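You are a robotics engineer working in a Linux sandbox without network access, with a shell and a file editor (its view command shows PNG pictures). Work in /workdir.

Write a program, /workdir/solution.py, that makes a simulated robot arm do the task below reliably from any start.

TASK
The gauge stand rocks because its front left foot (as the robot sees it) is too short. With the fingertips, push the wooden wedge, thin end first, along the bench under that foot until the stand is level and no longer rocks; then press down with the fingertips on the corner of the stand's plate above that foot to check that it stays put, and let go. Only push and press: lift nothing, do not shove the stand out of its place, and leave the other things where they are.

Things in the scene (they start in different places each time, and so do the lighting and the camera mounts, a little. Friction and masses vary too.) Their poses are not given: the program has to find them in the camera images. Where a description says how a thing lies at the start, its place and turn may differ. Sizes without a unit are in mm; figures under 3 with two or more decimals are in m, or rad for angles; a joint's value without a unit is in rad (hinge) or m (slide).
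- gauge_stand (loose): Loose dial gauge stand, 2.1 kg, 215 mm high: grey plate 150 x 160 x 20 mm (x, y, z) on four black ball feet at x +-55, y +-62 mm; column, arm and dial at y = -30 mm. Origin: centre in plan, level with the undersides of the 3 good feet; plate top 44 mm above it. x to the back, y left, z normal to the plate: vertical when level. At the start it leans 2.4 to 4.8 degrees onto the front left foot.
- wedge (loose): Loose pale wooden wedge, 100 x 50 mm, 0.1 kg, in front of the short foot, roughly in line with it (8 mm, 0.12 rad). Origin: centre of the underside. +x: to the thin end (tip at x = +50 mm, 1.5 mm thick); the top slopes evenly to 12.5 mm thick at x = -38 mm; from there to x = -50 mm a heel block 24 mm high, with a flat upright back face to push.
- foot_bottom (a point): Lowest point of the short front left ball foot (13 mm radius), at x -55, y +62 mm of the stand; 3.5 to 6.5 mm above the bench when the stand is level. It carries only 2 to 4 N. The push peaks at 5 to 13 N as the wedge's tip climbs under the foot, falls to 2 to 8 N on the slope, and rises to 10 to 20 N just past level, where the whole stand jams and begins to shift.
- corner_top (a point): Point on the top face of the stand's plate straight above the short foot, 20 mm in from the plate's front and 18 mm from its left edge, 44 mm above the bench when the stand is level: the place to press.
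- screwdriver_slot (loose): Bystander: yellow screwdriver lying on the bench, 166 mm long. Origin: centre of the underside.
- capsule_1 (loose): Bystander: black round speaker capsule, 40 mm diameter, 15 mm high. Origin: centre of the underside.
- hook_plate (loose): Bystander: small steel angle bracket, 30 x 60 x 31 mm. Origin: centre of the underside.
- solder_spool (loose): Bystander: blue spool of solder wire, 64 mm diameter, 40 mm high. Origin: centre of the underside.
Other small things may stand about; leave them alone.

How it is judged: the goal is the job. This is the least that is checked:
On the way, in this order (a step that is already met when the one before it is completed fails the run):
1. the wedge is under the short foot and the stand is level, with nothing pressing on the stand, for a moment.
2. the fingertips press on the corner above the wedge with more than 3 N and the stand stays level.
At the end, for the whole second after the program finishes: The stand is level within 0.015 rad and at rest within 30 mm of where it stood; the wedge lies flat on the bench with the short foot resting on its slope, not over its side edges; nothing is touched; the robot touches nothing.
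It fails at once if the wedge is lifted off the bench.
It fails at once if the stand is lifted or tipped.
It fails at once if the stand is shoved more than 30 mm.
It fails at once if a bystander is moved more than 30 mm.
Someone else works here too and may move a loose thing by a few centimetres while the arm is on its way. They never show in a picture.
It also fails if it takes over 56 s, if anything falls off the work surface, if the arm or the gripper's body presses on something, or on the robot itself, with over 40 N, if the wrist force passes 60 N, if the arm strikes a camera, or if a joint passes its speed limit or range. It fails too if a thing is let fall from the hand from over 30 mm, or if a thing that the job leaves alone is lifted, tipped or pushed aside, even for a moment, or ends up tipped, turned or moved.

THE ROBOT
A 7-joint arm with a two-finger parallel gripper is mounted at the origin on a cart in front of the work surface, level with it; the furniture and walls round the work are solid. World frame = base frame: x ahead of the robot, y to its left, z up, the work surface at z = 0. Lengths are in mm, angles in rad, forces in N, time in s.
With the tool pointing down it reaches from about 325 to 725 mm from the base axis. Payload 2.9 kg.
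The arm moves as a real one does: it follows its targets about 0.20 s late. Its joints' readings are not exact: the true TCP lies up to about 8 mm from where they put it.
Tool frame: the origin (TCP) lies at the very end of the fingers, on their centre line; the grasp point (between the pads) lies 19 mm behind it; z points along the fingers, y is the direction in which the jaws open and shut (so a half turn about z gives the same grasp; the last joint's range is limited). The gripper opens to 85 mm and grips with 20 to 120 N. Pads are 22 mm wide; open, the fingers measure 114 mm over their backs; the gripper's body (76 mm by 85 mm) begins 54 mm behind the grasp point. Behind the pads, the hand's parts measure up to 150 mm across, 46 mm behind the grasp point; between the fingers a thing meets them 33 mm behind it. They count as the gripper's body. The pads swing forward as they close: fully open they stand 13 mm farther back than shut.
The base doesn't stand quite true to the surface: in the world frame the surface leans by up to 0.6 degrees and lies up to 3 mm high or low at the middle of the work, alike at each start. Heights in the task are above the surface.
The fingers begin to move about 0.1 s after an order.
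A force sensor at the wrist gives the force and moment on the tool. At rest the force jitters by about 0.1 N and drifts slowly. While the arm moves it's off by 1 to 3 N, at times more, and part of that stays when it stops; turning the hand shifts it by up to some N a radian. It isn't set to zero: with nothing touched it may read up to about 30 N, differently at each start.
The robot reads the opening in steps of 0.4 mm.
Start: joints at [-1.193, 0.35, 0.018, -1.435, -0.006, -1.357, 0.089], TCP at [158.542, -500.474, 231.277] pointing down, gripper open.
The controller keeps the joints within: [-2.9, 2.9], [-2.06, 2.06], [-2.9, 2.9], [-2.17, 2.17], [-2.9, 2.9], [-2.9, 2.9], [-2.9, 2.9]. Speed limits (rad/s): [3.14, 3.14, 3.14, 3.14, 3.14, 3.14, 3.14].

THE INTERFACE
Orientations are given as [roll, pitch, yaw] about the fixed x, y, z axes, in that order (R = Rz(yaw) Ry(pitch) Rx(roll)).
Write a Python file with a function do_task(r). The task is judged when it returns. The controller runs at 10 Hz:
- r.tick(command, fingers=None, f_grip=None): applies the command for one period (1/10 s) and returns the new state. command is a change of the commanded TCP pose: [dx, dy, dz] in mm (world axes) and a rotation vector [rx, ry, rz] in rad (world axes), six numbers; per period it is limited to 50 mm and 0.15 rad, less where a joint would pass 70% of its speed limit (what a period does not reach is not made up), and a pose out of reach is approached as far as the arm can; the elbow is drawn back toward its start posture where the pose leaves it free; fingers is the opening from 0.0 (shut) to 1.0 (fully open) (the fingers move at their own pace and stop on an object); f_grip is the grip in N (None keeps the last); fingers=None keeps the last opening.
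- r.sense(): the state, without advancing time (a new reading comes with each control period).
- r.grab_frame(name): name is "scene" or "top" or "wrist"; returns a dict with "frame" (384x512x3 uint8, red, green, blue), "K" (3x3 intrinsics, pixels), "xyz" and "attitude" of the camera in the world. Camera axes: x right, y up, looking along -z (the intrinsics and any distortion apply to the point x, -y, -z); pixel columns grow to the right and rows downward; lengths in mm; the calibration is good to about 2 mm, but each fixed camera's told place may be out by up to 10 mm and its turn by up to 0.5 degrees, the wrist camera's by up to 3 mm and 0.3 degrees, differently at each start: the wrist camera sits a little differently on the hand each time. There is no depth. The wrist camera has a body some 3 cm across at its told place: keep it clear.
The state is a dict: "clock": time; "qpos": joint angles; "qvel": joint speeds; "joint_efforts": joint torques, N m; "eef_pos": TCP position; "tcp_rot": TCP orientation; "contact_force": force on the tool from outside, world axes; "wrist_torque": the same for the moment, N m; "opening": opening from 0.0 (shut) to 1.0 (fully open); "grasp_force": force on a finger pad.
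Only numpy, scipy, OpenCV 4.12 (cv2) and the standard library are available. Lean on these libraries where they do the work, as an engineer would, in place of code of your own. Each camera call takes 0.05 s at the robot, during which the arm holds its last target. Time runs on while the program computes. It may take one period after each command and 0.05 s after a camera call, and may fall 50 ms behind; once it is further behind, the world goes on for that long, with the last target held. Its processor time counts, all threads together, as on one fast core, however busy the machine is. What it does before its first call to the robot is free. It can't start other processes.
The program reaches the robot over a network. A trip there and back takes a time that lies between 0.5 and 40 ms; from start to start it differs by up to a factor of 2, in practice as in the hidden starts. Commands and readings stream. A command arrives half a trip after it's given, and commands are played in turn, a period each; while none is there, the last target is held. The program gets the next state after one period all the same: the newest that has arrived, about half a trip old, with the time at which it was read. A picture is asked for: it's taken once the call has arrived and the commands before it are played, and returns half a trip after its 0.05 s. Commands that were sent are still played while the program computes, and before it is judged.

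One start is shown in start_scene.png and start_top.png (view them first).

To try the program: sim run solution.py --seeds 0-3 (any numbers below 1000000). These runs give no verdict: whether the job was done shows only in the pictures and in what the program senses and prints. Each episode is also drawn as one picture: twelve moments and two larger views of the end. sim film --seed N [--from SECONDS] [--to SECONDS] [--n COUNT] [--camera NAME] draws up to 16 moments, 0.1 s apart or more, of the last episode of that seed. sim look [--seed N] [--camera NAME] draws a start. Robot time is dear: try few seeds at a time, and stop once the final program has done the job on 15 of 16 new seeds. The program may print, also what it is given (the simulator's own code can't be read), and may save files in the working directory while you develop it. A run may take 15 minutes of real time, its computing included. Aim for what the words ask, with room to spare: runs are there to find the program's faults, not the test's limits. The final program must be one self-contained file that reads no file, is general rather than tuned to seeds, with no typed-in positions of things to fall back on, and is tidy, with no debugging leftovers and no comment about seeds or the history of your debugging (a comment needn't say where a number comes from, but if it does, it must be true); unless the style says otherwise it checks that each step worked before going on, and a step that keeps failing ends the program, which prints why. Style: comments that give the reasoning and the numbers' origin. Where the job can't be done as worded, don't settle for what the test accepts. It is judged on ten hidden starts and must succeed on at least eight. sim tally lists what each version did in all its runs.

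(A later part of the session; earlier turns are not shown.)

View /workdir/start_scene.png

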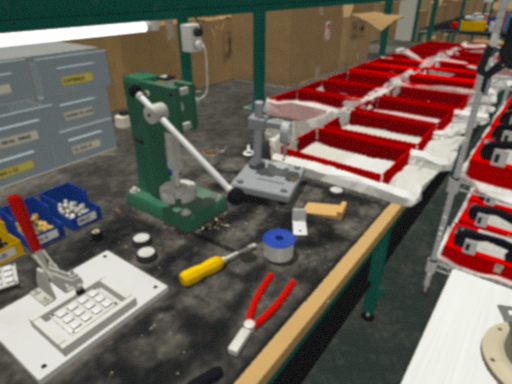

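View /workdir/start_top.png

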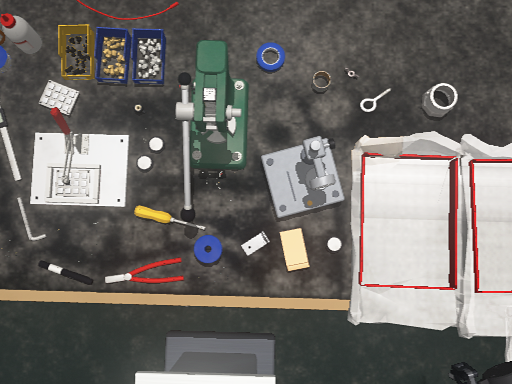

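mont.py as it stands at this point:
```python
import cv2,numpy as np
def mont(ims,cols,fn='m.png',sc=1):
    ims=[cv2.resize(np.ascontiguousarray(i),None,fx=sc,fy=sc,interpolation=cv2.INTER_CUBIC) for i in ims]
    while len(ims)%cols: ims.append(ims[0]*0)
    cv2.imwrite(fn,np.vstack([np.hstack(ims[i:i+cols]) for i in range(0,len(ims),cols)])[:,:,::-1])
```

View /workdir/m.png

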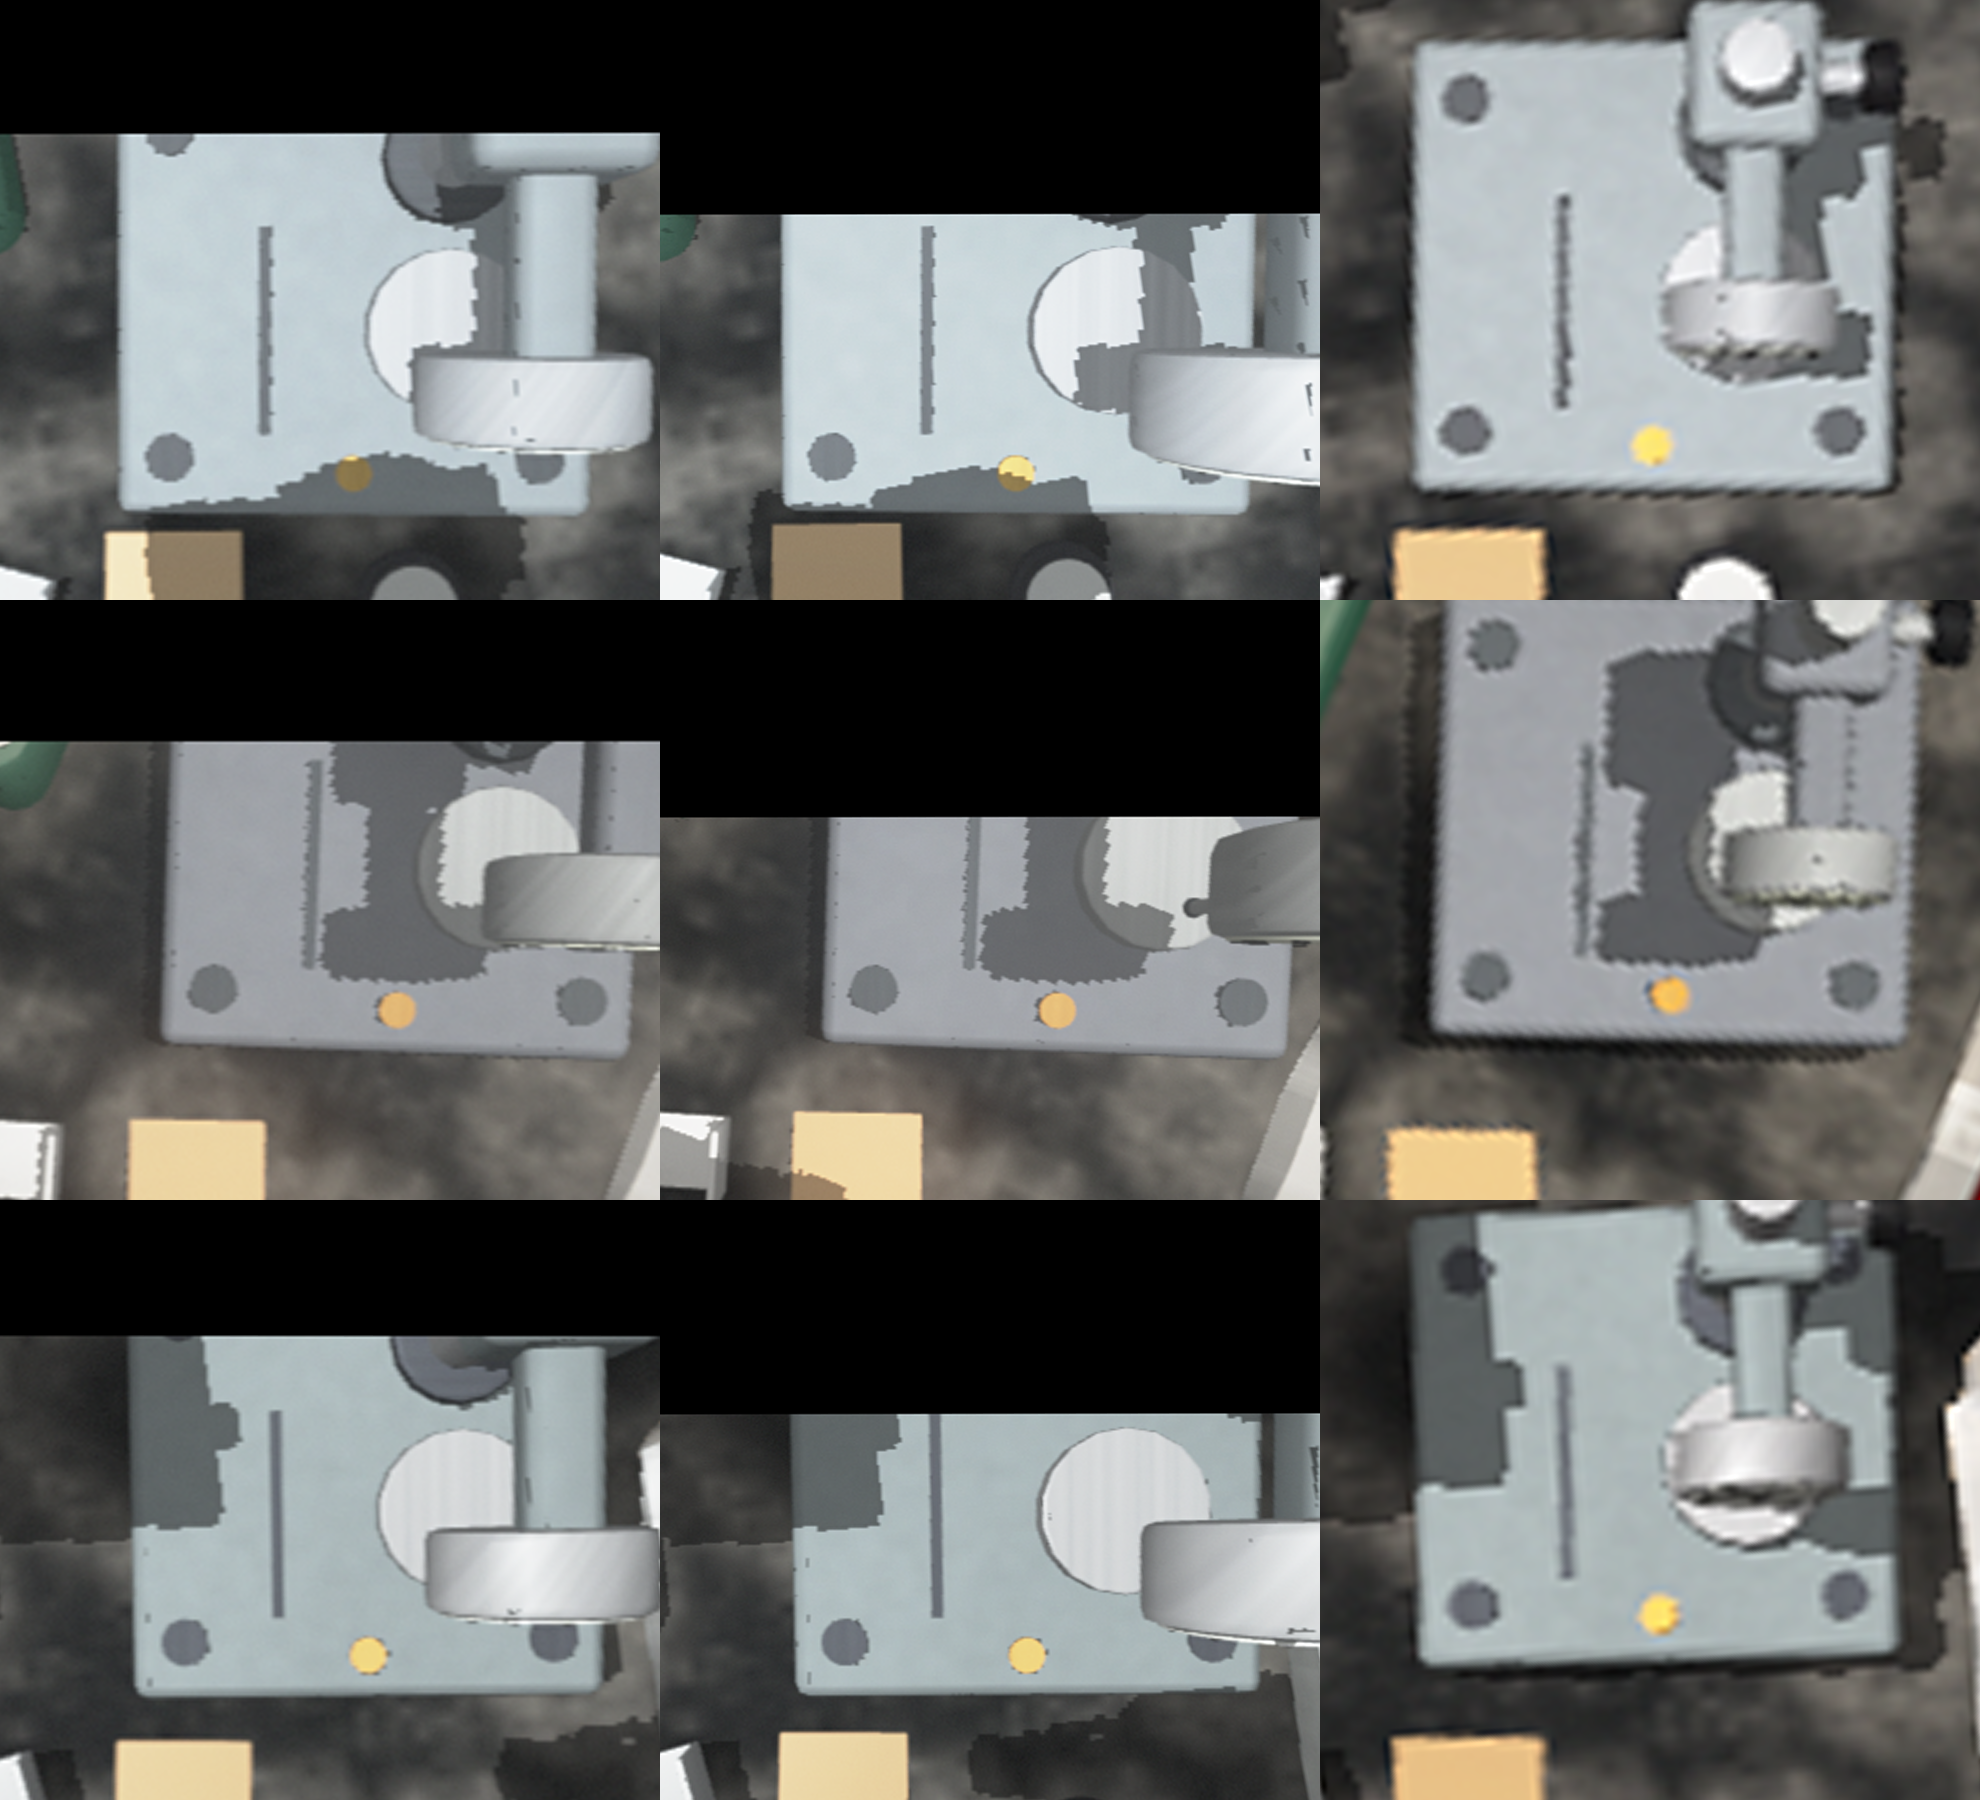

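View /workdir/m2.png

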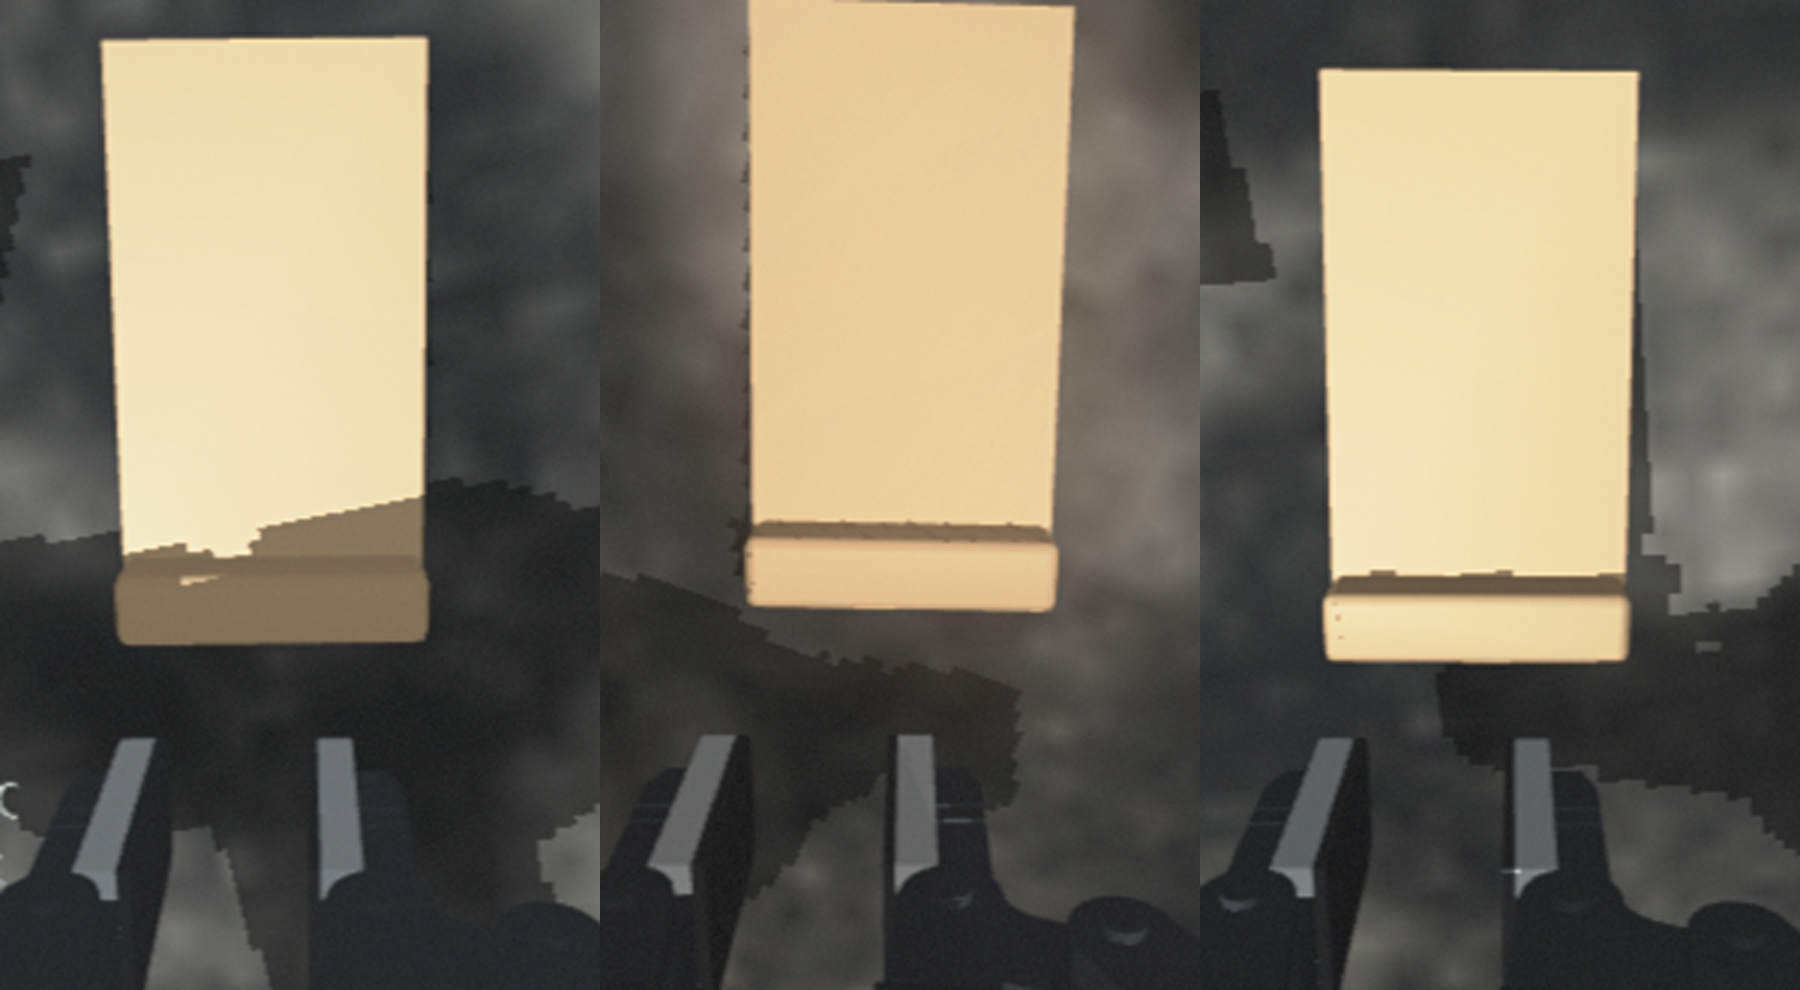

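```bash
cd /workdir; cat > vis.py <<'E'
import cv2
import numpy as np
from scipy.ndimage import map_coordinates
from scipy.optimize import least_squares
from scipy.spatial.transform import Rotation

# ---------------------------------------------------------------- geometry
# From the task's description.
TIP_X, HEEL_X = 50.0, -50.0          # ends of the wedge, in its own frame
HEEL_TOP = 24.0
PLATE_TOP = 44.0
FOOT = np.array([-55.0, 62.0, 0.0])  # short foot, in the stand's frame
START_LEAN = 0.063                   # middle of 2.4 to 4.8 degrees
# The stand rocks about the line through its front right and back left feet.
ROCK_AXIS = -np.array([55.0, 62.0, 0.0]) / np.hypot(55.0, 62.0)
UP = np.array([0.0, 0.0, 1.0])


class Failure(Exception):
    """A step did not work; the text says why."""


def heading(yaw):
    return np.array([np.cos(yaw), np.sin(yaw), 0.0])


def to_world(pose, points):
    """Points of a thing in the world. A pose is x, y, z, yaw, lean."""
    turn = Rotation.from_rotvec(UP * pose[3]) * Rotation.from_rotvec(ROCK_AXIS * pose[4])
    return turn.apply(points) + pose[:3]


def to_local(pose, point):
    """A world point in the frame of a thing that lies flat."""
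    return Rotation.from_rotvec(-UP * pose[3]).apply(point - pose[:3])


# An outline is an array of rows: a point on an edge (3 numbers) and the
# horizontal direction (3 numbers) from the edge's bright side to its dark side.
def line(a, b, to_dark, step=3.0):
    points = np.linspace(a, b, int(np.linalg.norm(np.subtract(b, a)) / step) + 1)
    return np.hstack([points, np.tile([*to_dark, 0.0], (len(points), 1))])


def dark_disc(x, y, radius=8.0):
    out = np.array([heading(a) for a in np.linspace(0, 2 * np.pi, 20, endpoint=False)])
    return np.hstack([[x, y, PLATE_TOP] + radius * out, -out])


WEDGE_OUTLINE = np.vstack([
    line((50, -22, 1.5), (50, 22, 1.5), (1, 0)),
    line((47, 25, 1.9), (-33, 25, 11.9), (0, 1)),
    line((47, -25, 1.9), (-33, -25, 11.9), (0, -1)),
    line((-49.6, -21, 23.6), (-49.6, 21, 23.6), (-1, 0)),
])
# The plate's edges are rounded, so their outline lies a little below its top.
# The screw heads over the feet (16 mm) and the dark stripe (70 x 4 mm) were
# measured in wrist pictures. The back right is left out: the column hides it.
STAND_OUTLINE = np.vstack([
    line((-75, -75, 42), (-75, 75, 42), (-1, 0)),
    line((-70, 80, 42), (70, 80, 42), (0, 1)),
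    line((75, 0, 42), (75, 75, 42), (1, 0)),
    line((-70, -80, 42), (-45, -80, 42), (0, -1)),
    line((-44, 32, 44), (20, 32, 44), (0, -1), step=5.0),
    line((-44, 28, 44), (20, 28, 44), (0, 1), step=5.0),
    dark_disc(-55, 62), dark_disc(55, 62), dark_disc(-55, -62),
])


# ------------------------------------------------------------------ vision
class View:
    """One picture with its camera model."""

    def __init__(self, shot):
        self.rgb = shot["frame"]
        # The camera looks along -z with y up; the intrinsics want x, -y, -z.
        axes = Rotation.from_euler("xyz", shot["attitude"]).as_matrix() * [1, -1, -1]
        self.matrix = np.asarray(shot["K"]) @ axes.T
        self.centre = np.asarray(shot["xyz"], float)
        colour = self.rgb.astype(np.float32)
        self.grey = colour.mean(axis=2)
        # Wood is redder than the grey bench and steel, in light and in shadow.
        self.wood = colour[..., 0] - 0.8 * colour[..., 2]

    def project(self, points):
        p = (points - self.centre) @ self.matrix.T
        return p[:, :2] / p[:, 2:]

    def on_plane(self, pixels, z):
        rays = np.c_[pixels, np.ones(len(pixels))] @ np.linalg.inv(self.matrix).T
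        return self.centre + rays * (z - self.centre[2]) / rays[:, 2:]


def find_edges(view, image, outline, pose, reach):
    """Look up to `reach` pixels across each point of the outline for its edge.

    Returns the points that found one, the pixels found, the normals in the
    picture, and how many points were in the picture at all.
    """
    points = outline[:, :3]
    at = view.project(to_world(pose, points))
    along = view.project(to_world(pose, points + np.cross(UP, outline[:, 3:]))) - at
    along /= np.linalg.norm(along, axis=1, keepdims=True)
    normal = np.c_[-along[:, 1], along[:, 0]]
    steps = np.arange(-reach - 1, reach + 1.01, 0.5)
    grid = at[:, None] + steps[:, None] * normal[:, None]
    inside = np.all((grid >= 1) & (grid <= np.array(image.shape[::-1]) - 2), axis=(1, 2))
    profile = map_coordinates(cv2.GaussianBlur(image, (0, 0), 0.7),
                              [grid[..., 1], grid[..., 0]], order=1)
    drop, steps = profile[:, :-2] - profile[:, 2:], steps[1:-1]
    # Nearer edges are preferred, so that the border of a shadow does not win.
    best = np.argmax(drop * np.exp(-0.5 * (steps / reach) ** 2), axis=1)
    near = np.abs(steps - steps[best][:, None]) <= 1.0
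    weight = np.clip(drop, 0, None) ** 2 * near + 1e-9
    offset = (weight * steps).sum(axis=1) / weight.sum(axis=1)
    # 4 grey levels a pixel is above the pictures' noise, and is still reached
    # by a screw head in shadow.
    good = inside & (drop[np.arange(len(best)), best] > 4.0)
    return points[good], (at + offset[:, None] * normal)[good], normal[good], inside.sum()


def fit_outline(view, image, outline, guess, doubt, reaches=(6, 3, 2)):
    """Move a pose until its outline lies on the picture's edges.

    `doubt` is how far each number of the guess may be out. Returns the pose,
    or None if under half of the outline in view lies within a pixel of an edge.
    """
    guess, doubt = np.asarray(guess, float), np.asarray(doubt, float)
    change = np.zeros(5)
    for reach in reaches:
        points, pixels, normal, in_view = find_edges(
            view, image, outline, guess + change * doubt, reach)
        if len(points) < 20:
            return None

        def misfit(c):
            gap = view.project(to_world(guess + c * doubt, points)) - pixels
            return np.r_[(gap * normal).sum(axis=1), 0.5 * c]

        fit = least_squares(misfit, change, loss="cauchy", f_scale=reach / 4, max_nfev=10)
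        change = fit.x
    share = np.sum(np.abs(fit.fun[:-5]) < 1.0) / in_view
    DBG.append((round(share,2),int(in_view),round(float(np.median(np.abs(fit.fun[:-5]))),2)))
    return guess + change * doubt if share > 0.5 else None
DBG=[]

def find_wedge(view, bench_z=0.0, z_doubt=5.0):
    """The wedge's pose from a picture that shows all of it, or None."""
    # The wood's hue was 18 to 25 and its saturation 68 to 107 in top pictures
    # under different lights; the bounds leave room on both sides.
    mask = cv2.inRange(cv2.cvtColor(view.rgb, cv2.COLOR_RGB2HSV), (9, 38, 80), (36, 165, 255))
    mask = cv2.morphologyEx(mask, cv2.MORPH_OPEN, np.ones((3, 3)))
    mask = cv2.morphologyEx(mask, cv2.MORPH_CLOSE, np.ones((5, 5)))
    blobs = []
    for contour in cv2.findContours(mask, cv2.RETR_EXTERNAL, cv2.CHAIN_APPROX_SIMPLE)[0]:
        rim = view.on_plane(contour[:, 0], bench_z + 10.0)[:, :2].astype(np.float32)
        (x, y), (length, width), degrees = cv2.minAreaRect(rim)
        if length < width:
            length, width, degrees = width, length, degrees + 90
        # The wedge lies in front of the stand, so its tip points away from the robot.
        yaw = np.radians((degrees + 90) % 180 - 90)
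        blobs.append((abs(length - 100) + abs(width - 50), x, y, yaw))
    for size_error, x, y, yaw in sorted(blobs):
        if size_error < 45:
            pose = fit_outline(view, view.wood, WEDGE_OUTLINE, (x, y, bench_z, yaw, 0),
                               (20, 20, z_doubt, 0.3, 0), reaches=(12, 6, 3, 2))
            if pose is not None:
                return pose
    return None


def find_stand(view, wedge, z_doubt=2.0):
    """The leaning stand's pose, searched for ahead of the wedge, or None.

    The picture is redrawn as a plan at the plate's height, once for each turn
    tried, and matched by the direction of its edges, which light leaves alone.
    """
    cell, half = 2.0, 110                    # mm a cell; the plan is 440 mm square
    kernel = np.zeros((85, 85, 2), np.float32)
    columns, rows = np.round(STAND_OUTLINE[:, :2] / cell).astype(int).T + 42
    np.add.at(kernel, (rows, columns), -STAND_OUTLINE[:, 3:5] / len(STAND_OUTLINE))
    middle = to_world(wedge, [150.0, -60.0, PLATE_TOP - 3])
    cells = np.mgrid[-half:half, -half:half][::-1].reshape(2, -1).T * cell
    log_grey = np.log(cv2.GaussianBlur(view.grey, (0, 0), 0.8) + 10)
    best_score, best = 0.0, None
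    for yaw in wedge[3] + np.arange(-0.6, 0.61, 0.04):
        axes = np.array([heading(yaw), heading(yaw + np.pi / 2)])
        pixels = view.project(middle + cells @ axes).astype(np.float32)
        plan = cv2.remap(log_grey, pixels.reshape(2 * half, 2 * half, 2), None,
                         cv2.INTER_LINEAR, borderMode=cv2.BORDER_REPLICATE)
        slope = np.dstack([cv2.Sobel(plan, -1, 1, 0), cv2.Sobel(plan, -1, 0, 1)]) / 8
        slope /= np.linalg.norm(slope, axis=2, keepdims=True) + 0.05
        _, score, _, corner = cv2.minMaxLoc(cv2.matchTemplate(slope, kernel, cv2.TM_CCORR))
        if score > best_score:
            x, y, _ = middle + (np.array(corner) + 42 - half) * cell @ axes
            best_score, best = score, (x, y, wedge[2], yaw, START_LEAN)
    DBG.append(round(best_score,2))
    return fit_outline(view, view.grey, STAND_OUTLINE, best, (10, 10, z_doubt, 0.1, 0.015))
E
cat > t2.py <<'E'
import pickle,glob,time
from mont import *
from vis import *
import vis
np.set_printoptions(precision=3,suppress=True,linewidth=150)
def draw(v,items,sc=2):
    im=cv2.resize(v.rgb,None,fx=sc,fy=sc,interpolation=cv2.INTER_CUBIC)
    for o,p in items:
        if p is not None:
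            for q in v.project(to_world(p,o[:,:3])): cv2.circle(im,tuple(np.round((q+.5)*sc-.5).astype(int).tolist()),1,(255,0,0),-1)
    return im
if __name__=='__main__':
  I=[]
  for f in sorted(glob.glob('d/p1_*')):
    L=pickle.load(open(f,'rb'));print(f)
    w0=None
    for i,n in [(0,'top'),(4,'top'),(1,'wrist'),(2,'wrist'),(3,'wrist'),(4,'wrist'),(5,'wrist')]:
        v=View(L[i][n]);t=time.process_time();vis.DBG.clear()
        w=find_wedge(v,z_doubt=5 if n=='wrist' else 0);t1=time.process_time()
        if w is not None:w0=w
        s=find_stand(v,w0,2 if n=='wrist' else 0) if i<3 or n=='top' else None
        print(i,n,w,s,None if s is None else to_local(w0,to_world(s,FOOT)),vis.DBG,round(t1-t,2),round(time.process_time()-t1,2))
        if n=='wrist':
            S=L[i]['s'];print('    ',Rotation.from_euler('xyz',S['tcp_rot']).inv().apply(v.centre-S['eef_pos']))
        if i in(1,5):I.append(draw(v,[(WEDGE_OUTLINE,w),(STAND_OUTLINE,s)]))
  mont(I,2)
E
python3 t2.py | sed 's/np.float64//g'
```

```text
d/p1_468_-100.pkl
0 top [888.26  245.177   0.      0.09    0.   ] None None [((0.58), 84, 0.79), 0.29, ((0.48), 219, 0.73)] 0.02 0.19
4 top [888.28  245.175   0.      0.09    0.   ] None None [((0.58), 84, 0.79), 0.29, ((0.49), 219, 0.74)] 0.02 0.19
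1 wrist [ 450.062 -100.76   -31.514   -0.187    0.   ] [ 576.626 -193.716   -8.223   -0.198    0.069] [87.463 -5.347 17.619] [((0.68), 84, 0.15), 0.53, ((0.93), 176, 0.09)] 0.02 0.19
     [  80.928   13.314 -143.907]
2 wrist [ 454.53  -105.706    2.209   -0.188    0.   ] [ 576.517 -194.275   -7.124   -0.195    0.062] [ 81.965  -1.888 -14.411] [((0.82), 84, 0.07), 0.49, ((0.82), 158, 0.11)] 0.02 0.19
     [  80.899   13.34  -143.876]
3 wrist [ 454.149 -105.897    2.653   -0.185    0.   ] None None [((0.82), 84, 0.13)] 0.02 0.0
     [  80.905   13.329 -143.914]
4 wrist [ 453.094 -105.873    1.852   -0.186    0.   ] None None [((0.81), 84, 0.07)] 0.02 0.0
     [  80.905   13.335 -143.911]
5 wrist [ 453.129 -106.073    1.022   -0.187    0.   ] None None [((0.8), 84, 0.08)] 0.01 0.0
     [  80.916   13.322 -143.907]
d/p1_494_-181.pkl
0 top [871.049 258.368   0.      0.098   0.   ] None None [((0.63), 84, 0.72), 0.26, ((0.46), 92, 0.13)] 0.02 0.18
4 top [871.059 258.348   0.      0.097   0.   ] [1009.792  201.907    0.      -0.021    0.06 ] [85.37  -1.697 -4.935] [((0.63), 84, 0.72), 0.26, ((0.54), 92, 0.2)] 0.02 0.17
1 wrist [ 486.306 -197.981  -34.51     0.378    0.   ] [ 662.273 -205.63   -10.85     0.365    0.062] [106.619  -9.512  18.539] [((0.68), 84, 0.13), 0.48, ((0.91), 159, 0.14)] 0.02 0.19
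     [  80.92    13.343 -143.896]
2 wrist [ 492.134 -198.54     1.711    0.376    0.   ] [ 661.856 -205.718   -8.834    0.366    0.051] [100.944  -6.548 -14.777] [((0.82), 84, 0.07), 0.5, ((0.87), 142, 0.21)] 0.01 0.19
     [  80.931   13.315 -143.902]
3 wrist [ 499.722 -195.359   -0.8      0.378    0.   ] None None [((0.77), 84, 0.04)] 0.02 0.0
     [  80.932   13.297 -143.916]
4 wrist [ 499.039 -195.409   -1.705    0.377    0.   ] None None [((0.96), 68, 0.04)] 0.02 0.0
     [  80.924   13.334 -143.914]
5 wrist [ 491.94  -198.276   -1.267    0.376    0.   ] None None [((0.78), 69, 0.09)] 0.01 0.0
     [  80.921   13.325 -143.901]
d/p1_543_-144.pkl
0 top [893.793 251.409   0.      0.092   0.   ] None None [((0.56), 84, 0.66), 0.26, ((0.42), 219, 0.89)] 0.02 0.19
4 top [889.139 251.093   0.      0.093   0.   ] None None [((0.6), 84, 0.68), 0.26, ((0.41), 219, 0.94)] 0.02 0.2
1 wrist [ 520.422 -153.546  -34.116   -0.107    0.   ] [ 665.531 -231.917  -10.615   -0.086    0.067] [96.523 -1.733 17.955] [((0.68), 84, 0.13), 0.53, ((0.94), 166, 0.12)] 0.02 0.2
     [  80.94    13.24  -143.895]
2 wrist [ 526.183 -152.406    0.862   -0.111    0.   ] [ 665.102 -231.662   -9.772   -0.087    0.059] [ 90.465  -2.831 -15.474] [((0.81), 84, 0.05), 0.54, ((0.79), 157, 0.11)] 0.02 0.2
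     [  80.903   13.338 -143.87 ]
3 wrist [ 525.256 -152.367    1.114   -0.111    0.   ] None None [((0.82), 84, 0.05)] 0.02 0.0
     [  80.916   13.316 -143.9  ]
4 wrist [ 524.293 -152.267   -0.279   -0.112    0.   ] None None [((0.81), 84, 0.07)] 0.01 0.0
     [  80.912   13.336 -143.905]
5 wrist [ 524.317 -152.223   -1.183   -0.111    0.   ] None None [((0.81), 84, 0.08)] 0.02 0.0
     [  80.924   13.327 -143.902]
```

View /workdir/m.png

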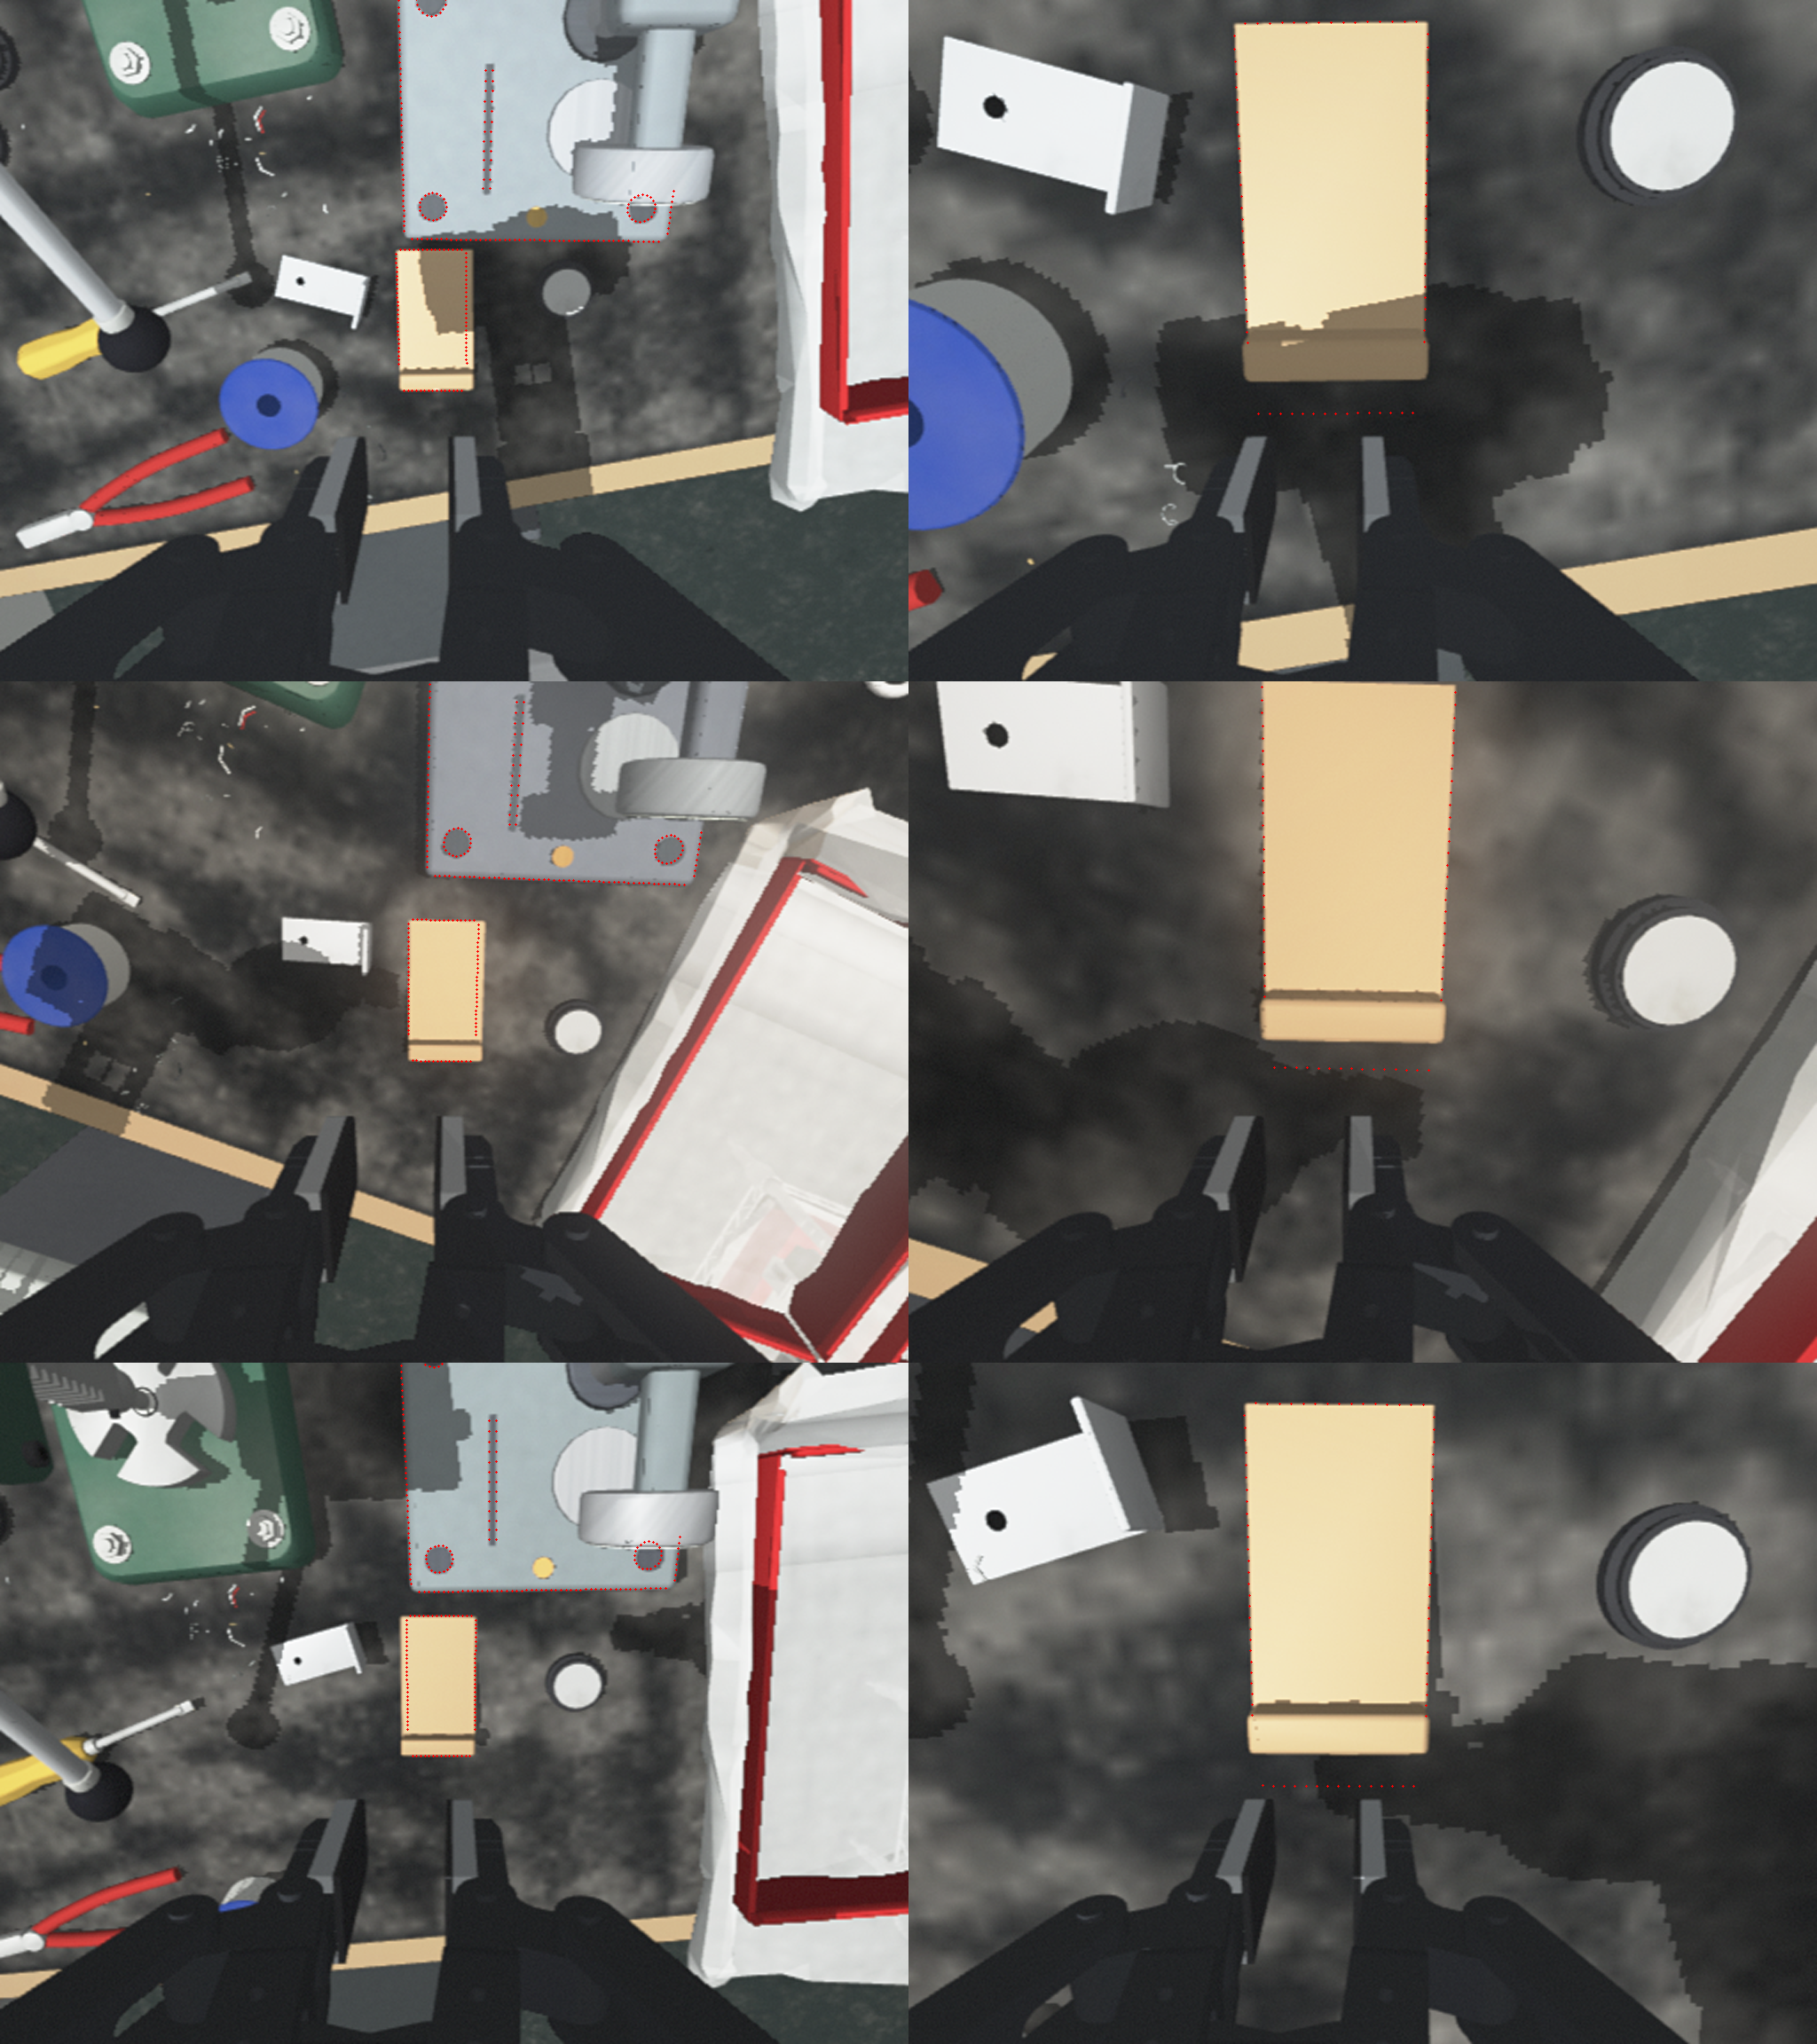

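```bash
cd /workdir; cat > t3.py <<'E'
from t2 import *
def tri(vs,px):
    f=least_squares(lambda p:np.concatenate([v.project(p[None])[0]-q for v,q in zip(vs,px)]),[500,-150,0]);return f.x,np.abs(f.fun).max()
for f in sorted(glob.glob('d/p1_*'))[1:]:
    L=pickle.load(open(f,'rb'));print(f)
    vs=[View(L[i]['wrist']) for i in (1,2,3,4,5)]
    C=[]
    for v in vs:
        up=cv2.resize(v.wood,None,fx=4,fy=4,interpolation=cv2.INTER_CUBIC)
        m=(up>62).astype(np.uint8);m=cv2.morphologyEx(m,cv2.MORPH_CLOSE,np.ones((25,5)))
        cs=[c[:,0] for c in cv2.findContours(m,0,1)[0] if cv2.contourArea(c)>20000]
        c=min(cs,key=lambda c:abs(c[:,0].mean()/4-250)+.3*abs(c[:,1].mean()/4-150))
        C.append([(c[np.argmax(c@d)]+.5)/4-.5 for d in [(-1,-1),(1,-1),(-1,1),(1,1)]])
    C=np.array(C);print(C.reshape(5,-1))
    P=[]
    for k in range(4):
        idx=[0,1,2,3] if k<2 else [0,3,4]
        p,e=tri([vs[i] for i in idx],C[idx,k]);P.append(p);print(p,e)
    print([np.linalg.norm((P[a]-P[b])[:2]) for a,b in[(0,1),(2,3),(0,2),(1,3)]])
    v=View(L[0]['top']);print(L[1]['wrist']['K'])
E
python3 t3.py
```

```text
d/p1_494_-181.pkl
[[230.375 134.125 273.125 135.625 229.875 212.625 270.625 213.375]
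 [224.625 154.625 284.375 156.375 223.875 264.125 280.625 264.875]
 [217.625  94.625 288.125  96.625 217.375 223.625 283.875 225.125]
 [206.625  12.625 296.625  15.125 207.125 179.625 290.375 181.375]
 [198.625  -0.375 307.875  -0.375 198.875 199.875 299.625 202.625]]
[ 528.295 -157.064   -1.128] 0.546853313662865
[ 546.393 -203.935   -0.827] 0.3739218531345614
[ 443.619 -190.924   18.596] 0.26865102770716476
[ 461.164 -236.764   17.879] 0.21214668095228717
[np.float64(50.24275265259953), np.float64(49.082594852249485), np.float64(91.19514431020002), np.float64(91.33319502720391)]
[[340.017   0.    252.988]
 [  0.    340.017 191.463]
 [  0.      0.      1.   ]]
d/p1_543_-144.pkl
[[225.875 142.875 267.625 143.625 225.625 220.125 266.125 220.625]
 [218.125 165.625 276.125 166.375 217.875 272.625 274.375 255.875]
 [211.625 109.125 280.875 109.875 212.375 235.875 277.875 236.625]
 [200.375  34.375 288.375  34.875 201.875 195.625 284.125 197.125]
 [190.125  22.625 295.875  24.125 192.125 218.625 290.625 219.375]]
[ 576.937 -132.943   -3.217] 0.48441704018569
[ 571.241 -182.752   -1.933] 0.5013718266425826
[ 486.87  -123.158   19.07 ] 0.5702770883449659
[ 480.767 -171.641   18.221] 0.4189308139418415
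[np.float64(50.133601942641086), np.float64(48.865141932734936), np.float64(90.59639694474772), np.float64(91.15406993903675)]
[[340.017   0.    252.988]
 [  0.    340.017 191.463]
 [  0.      0.      1.   ]]
```

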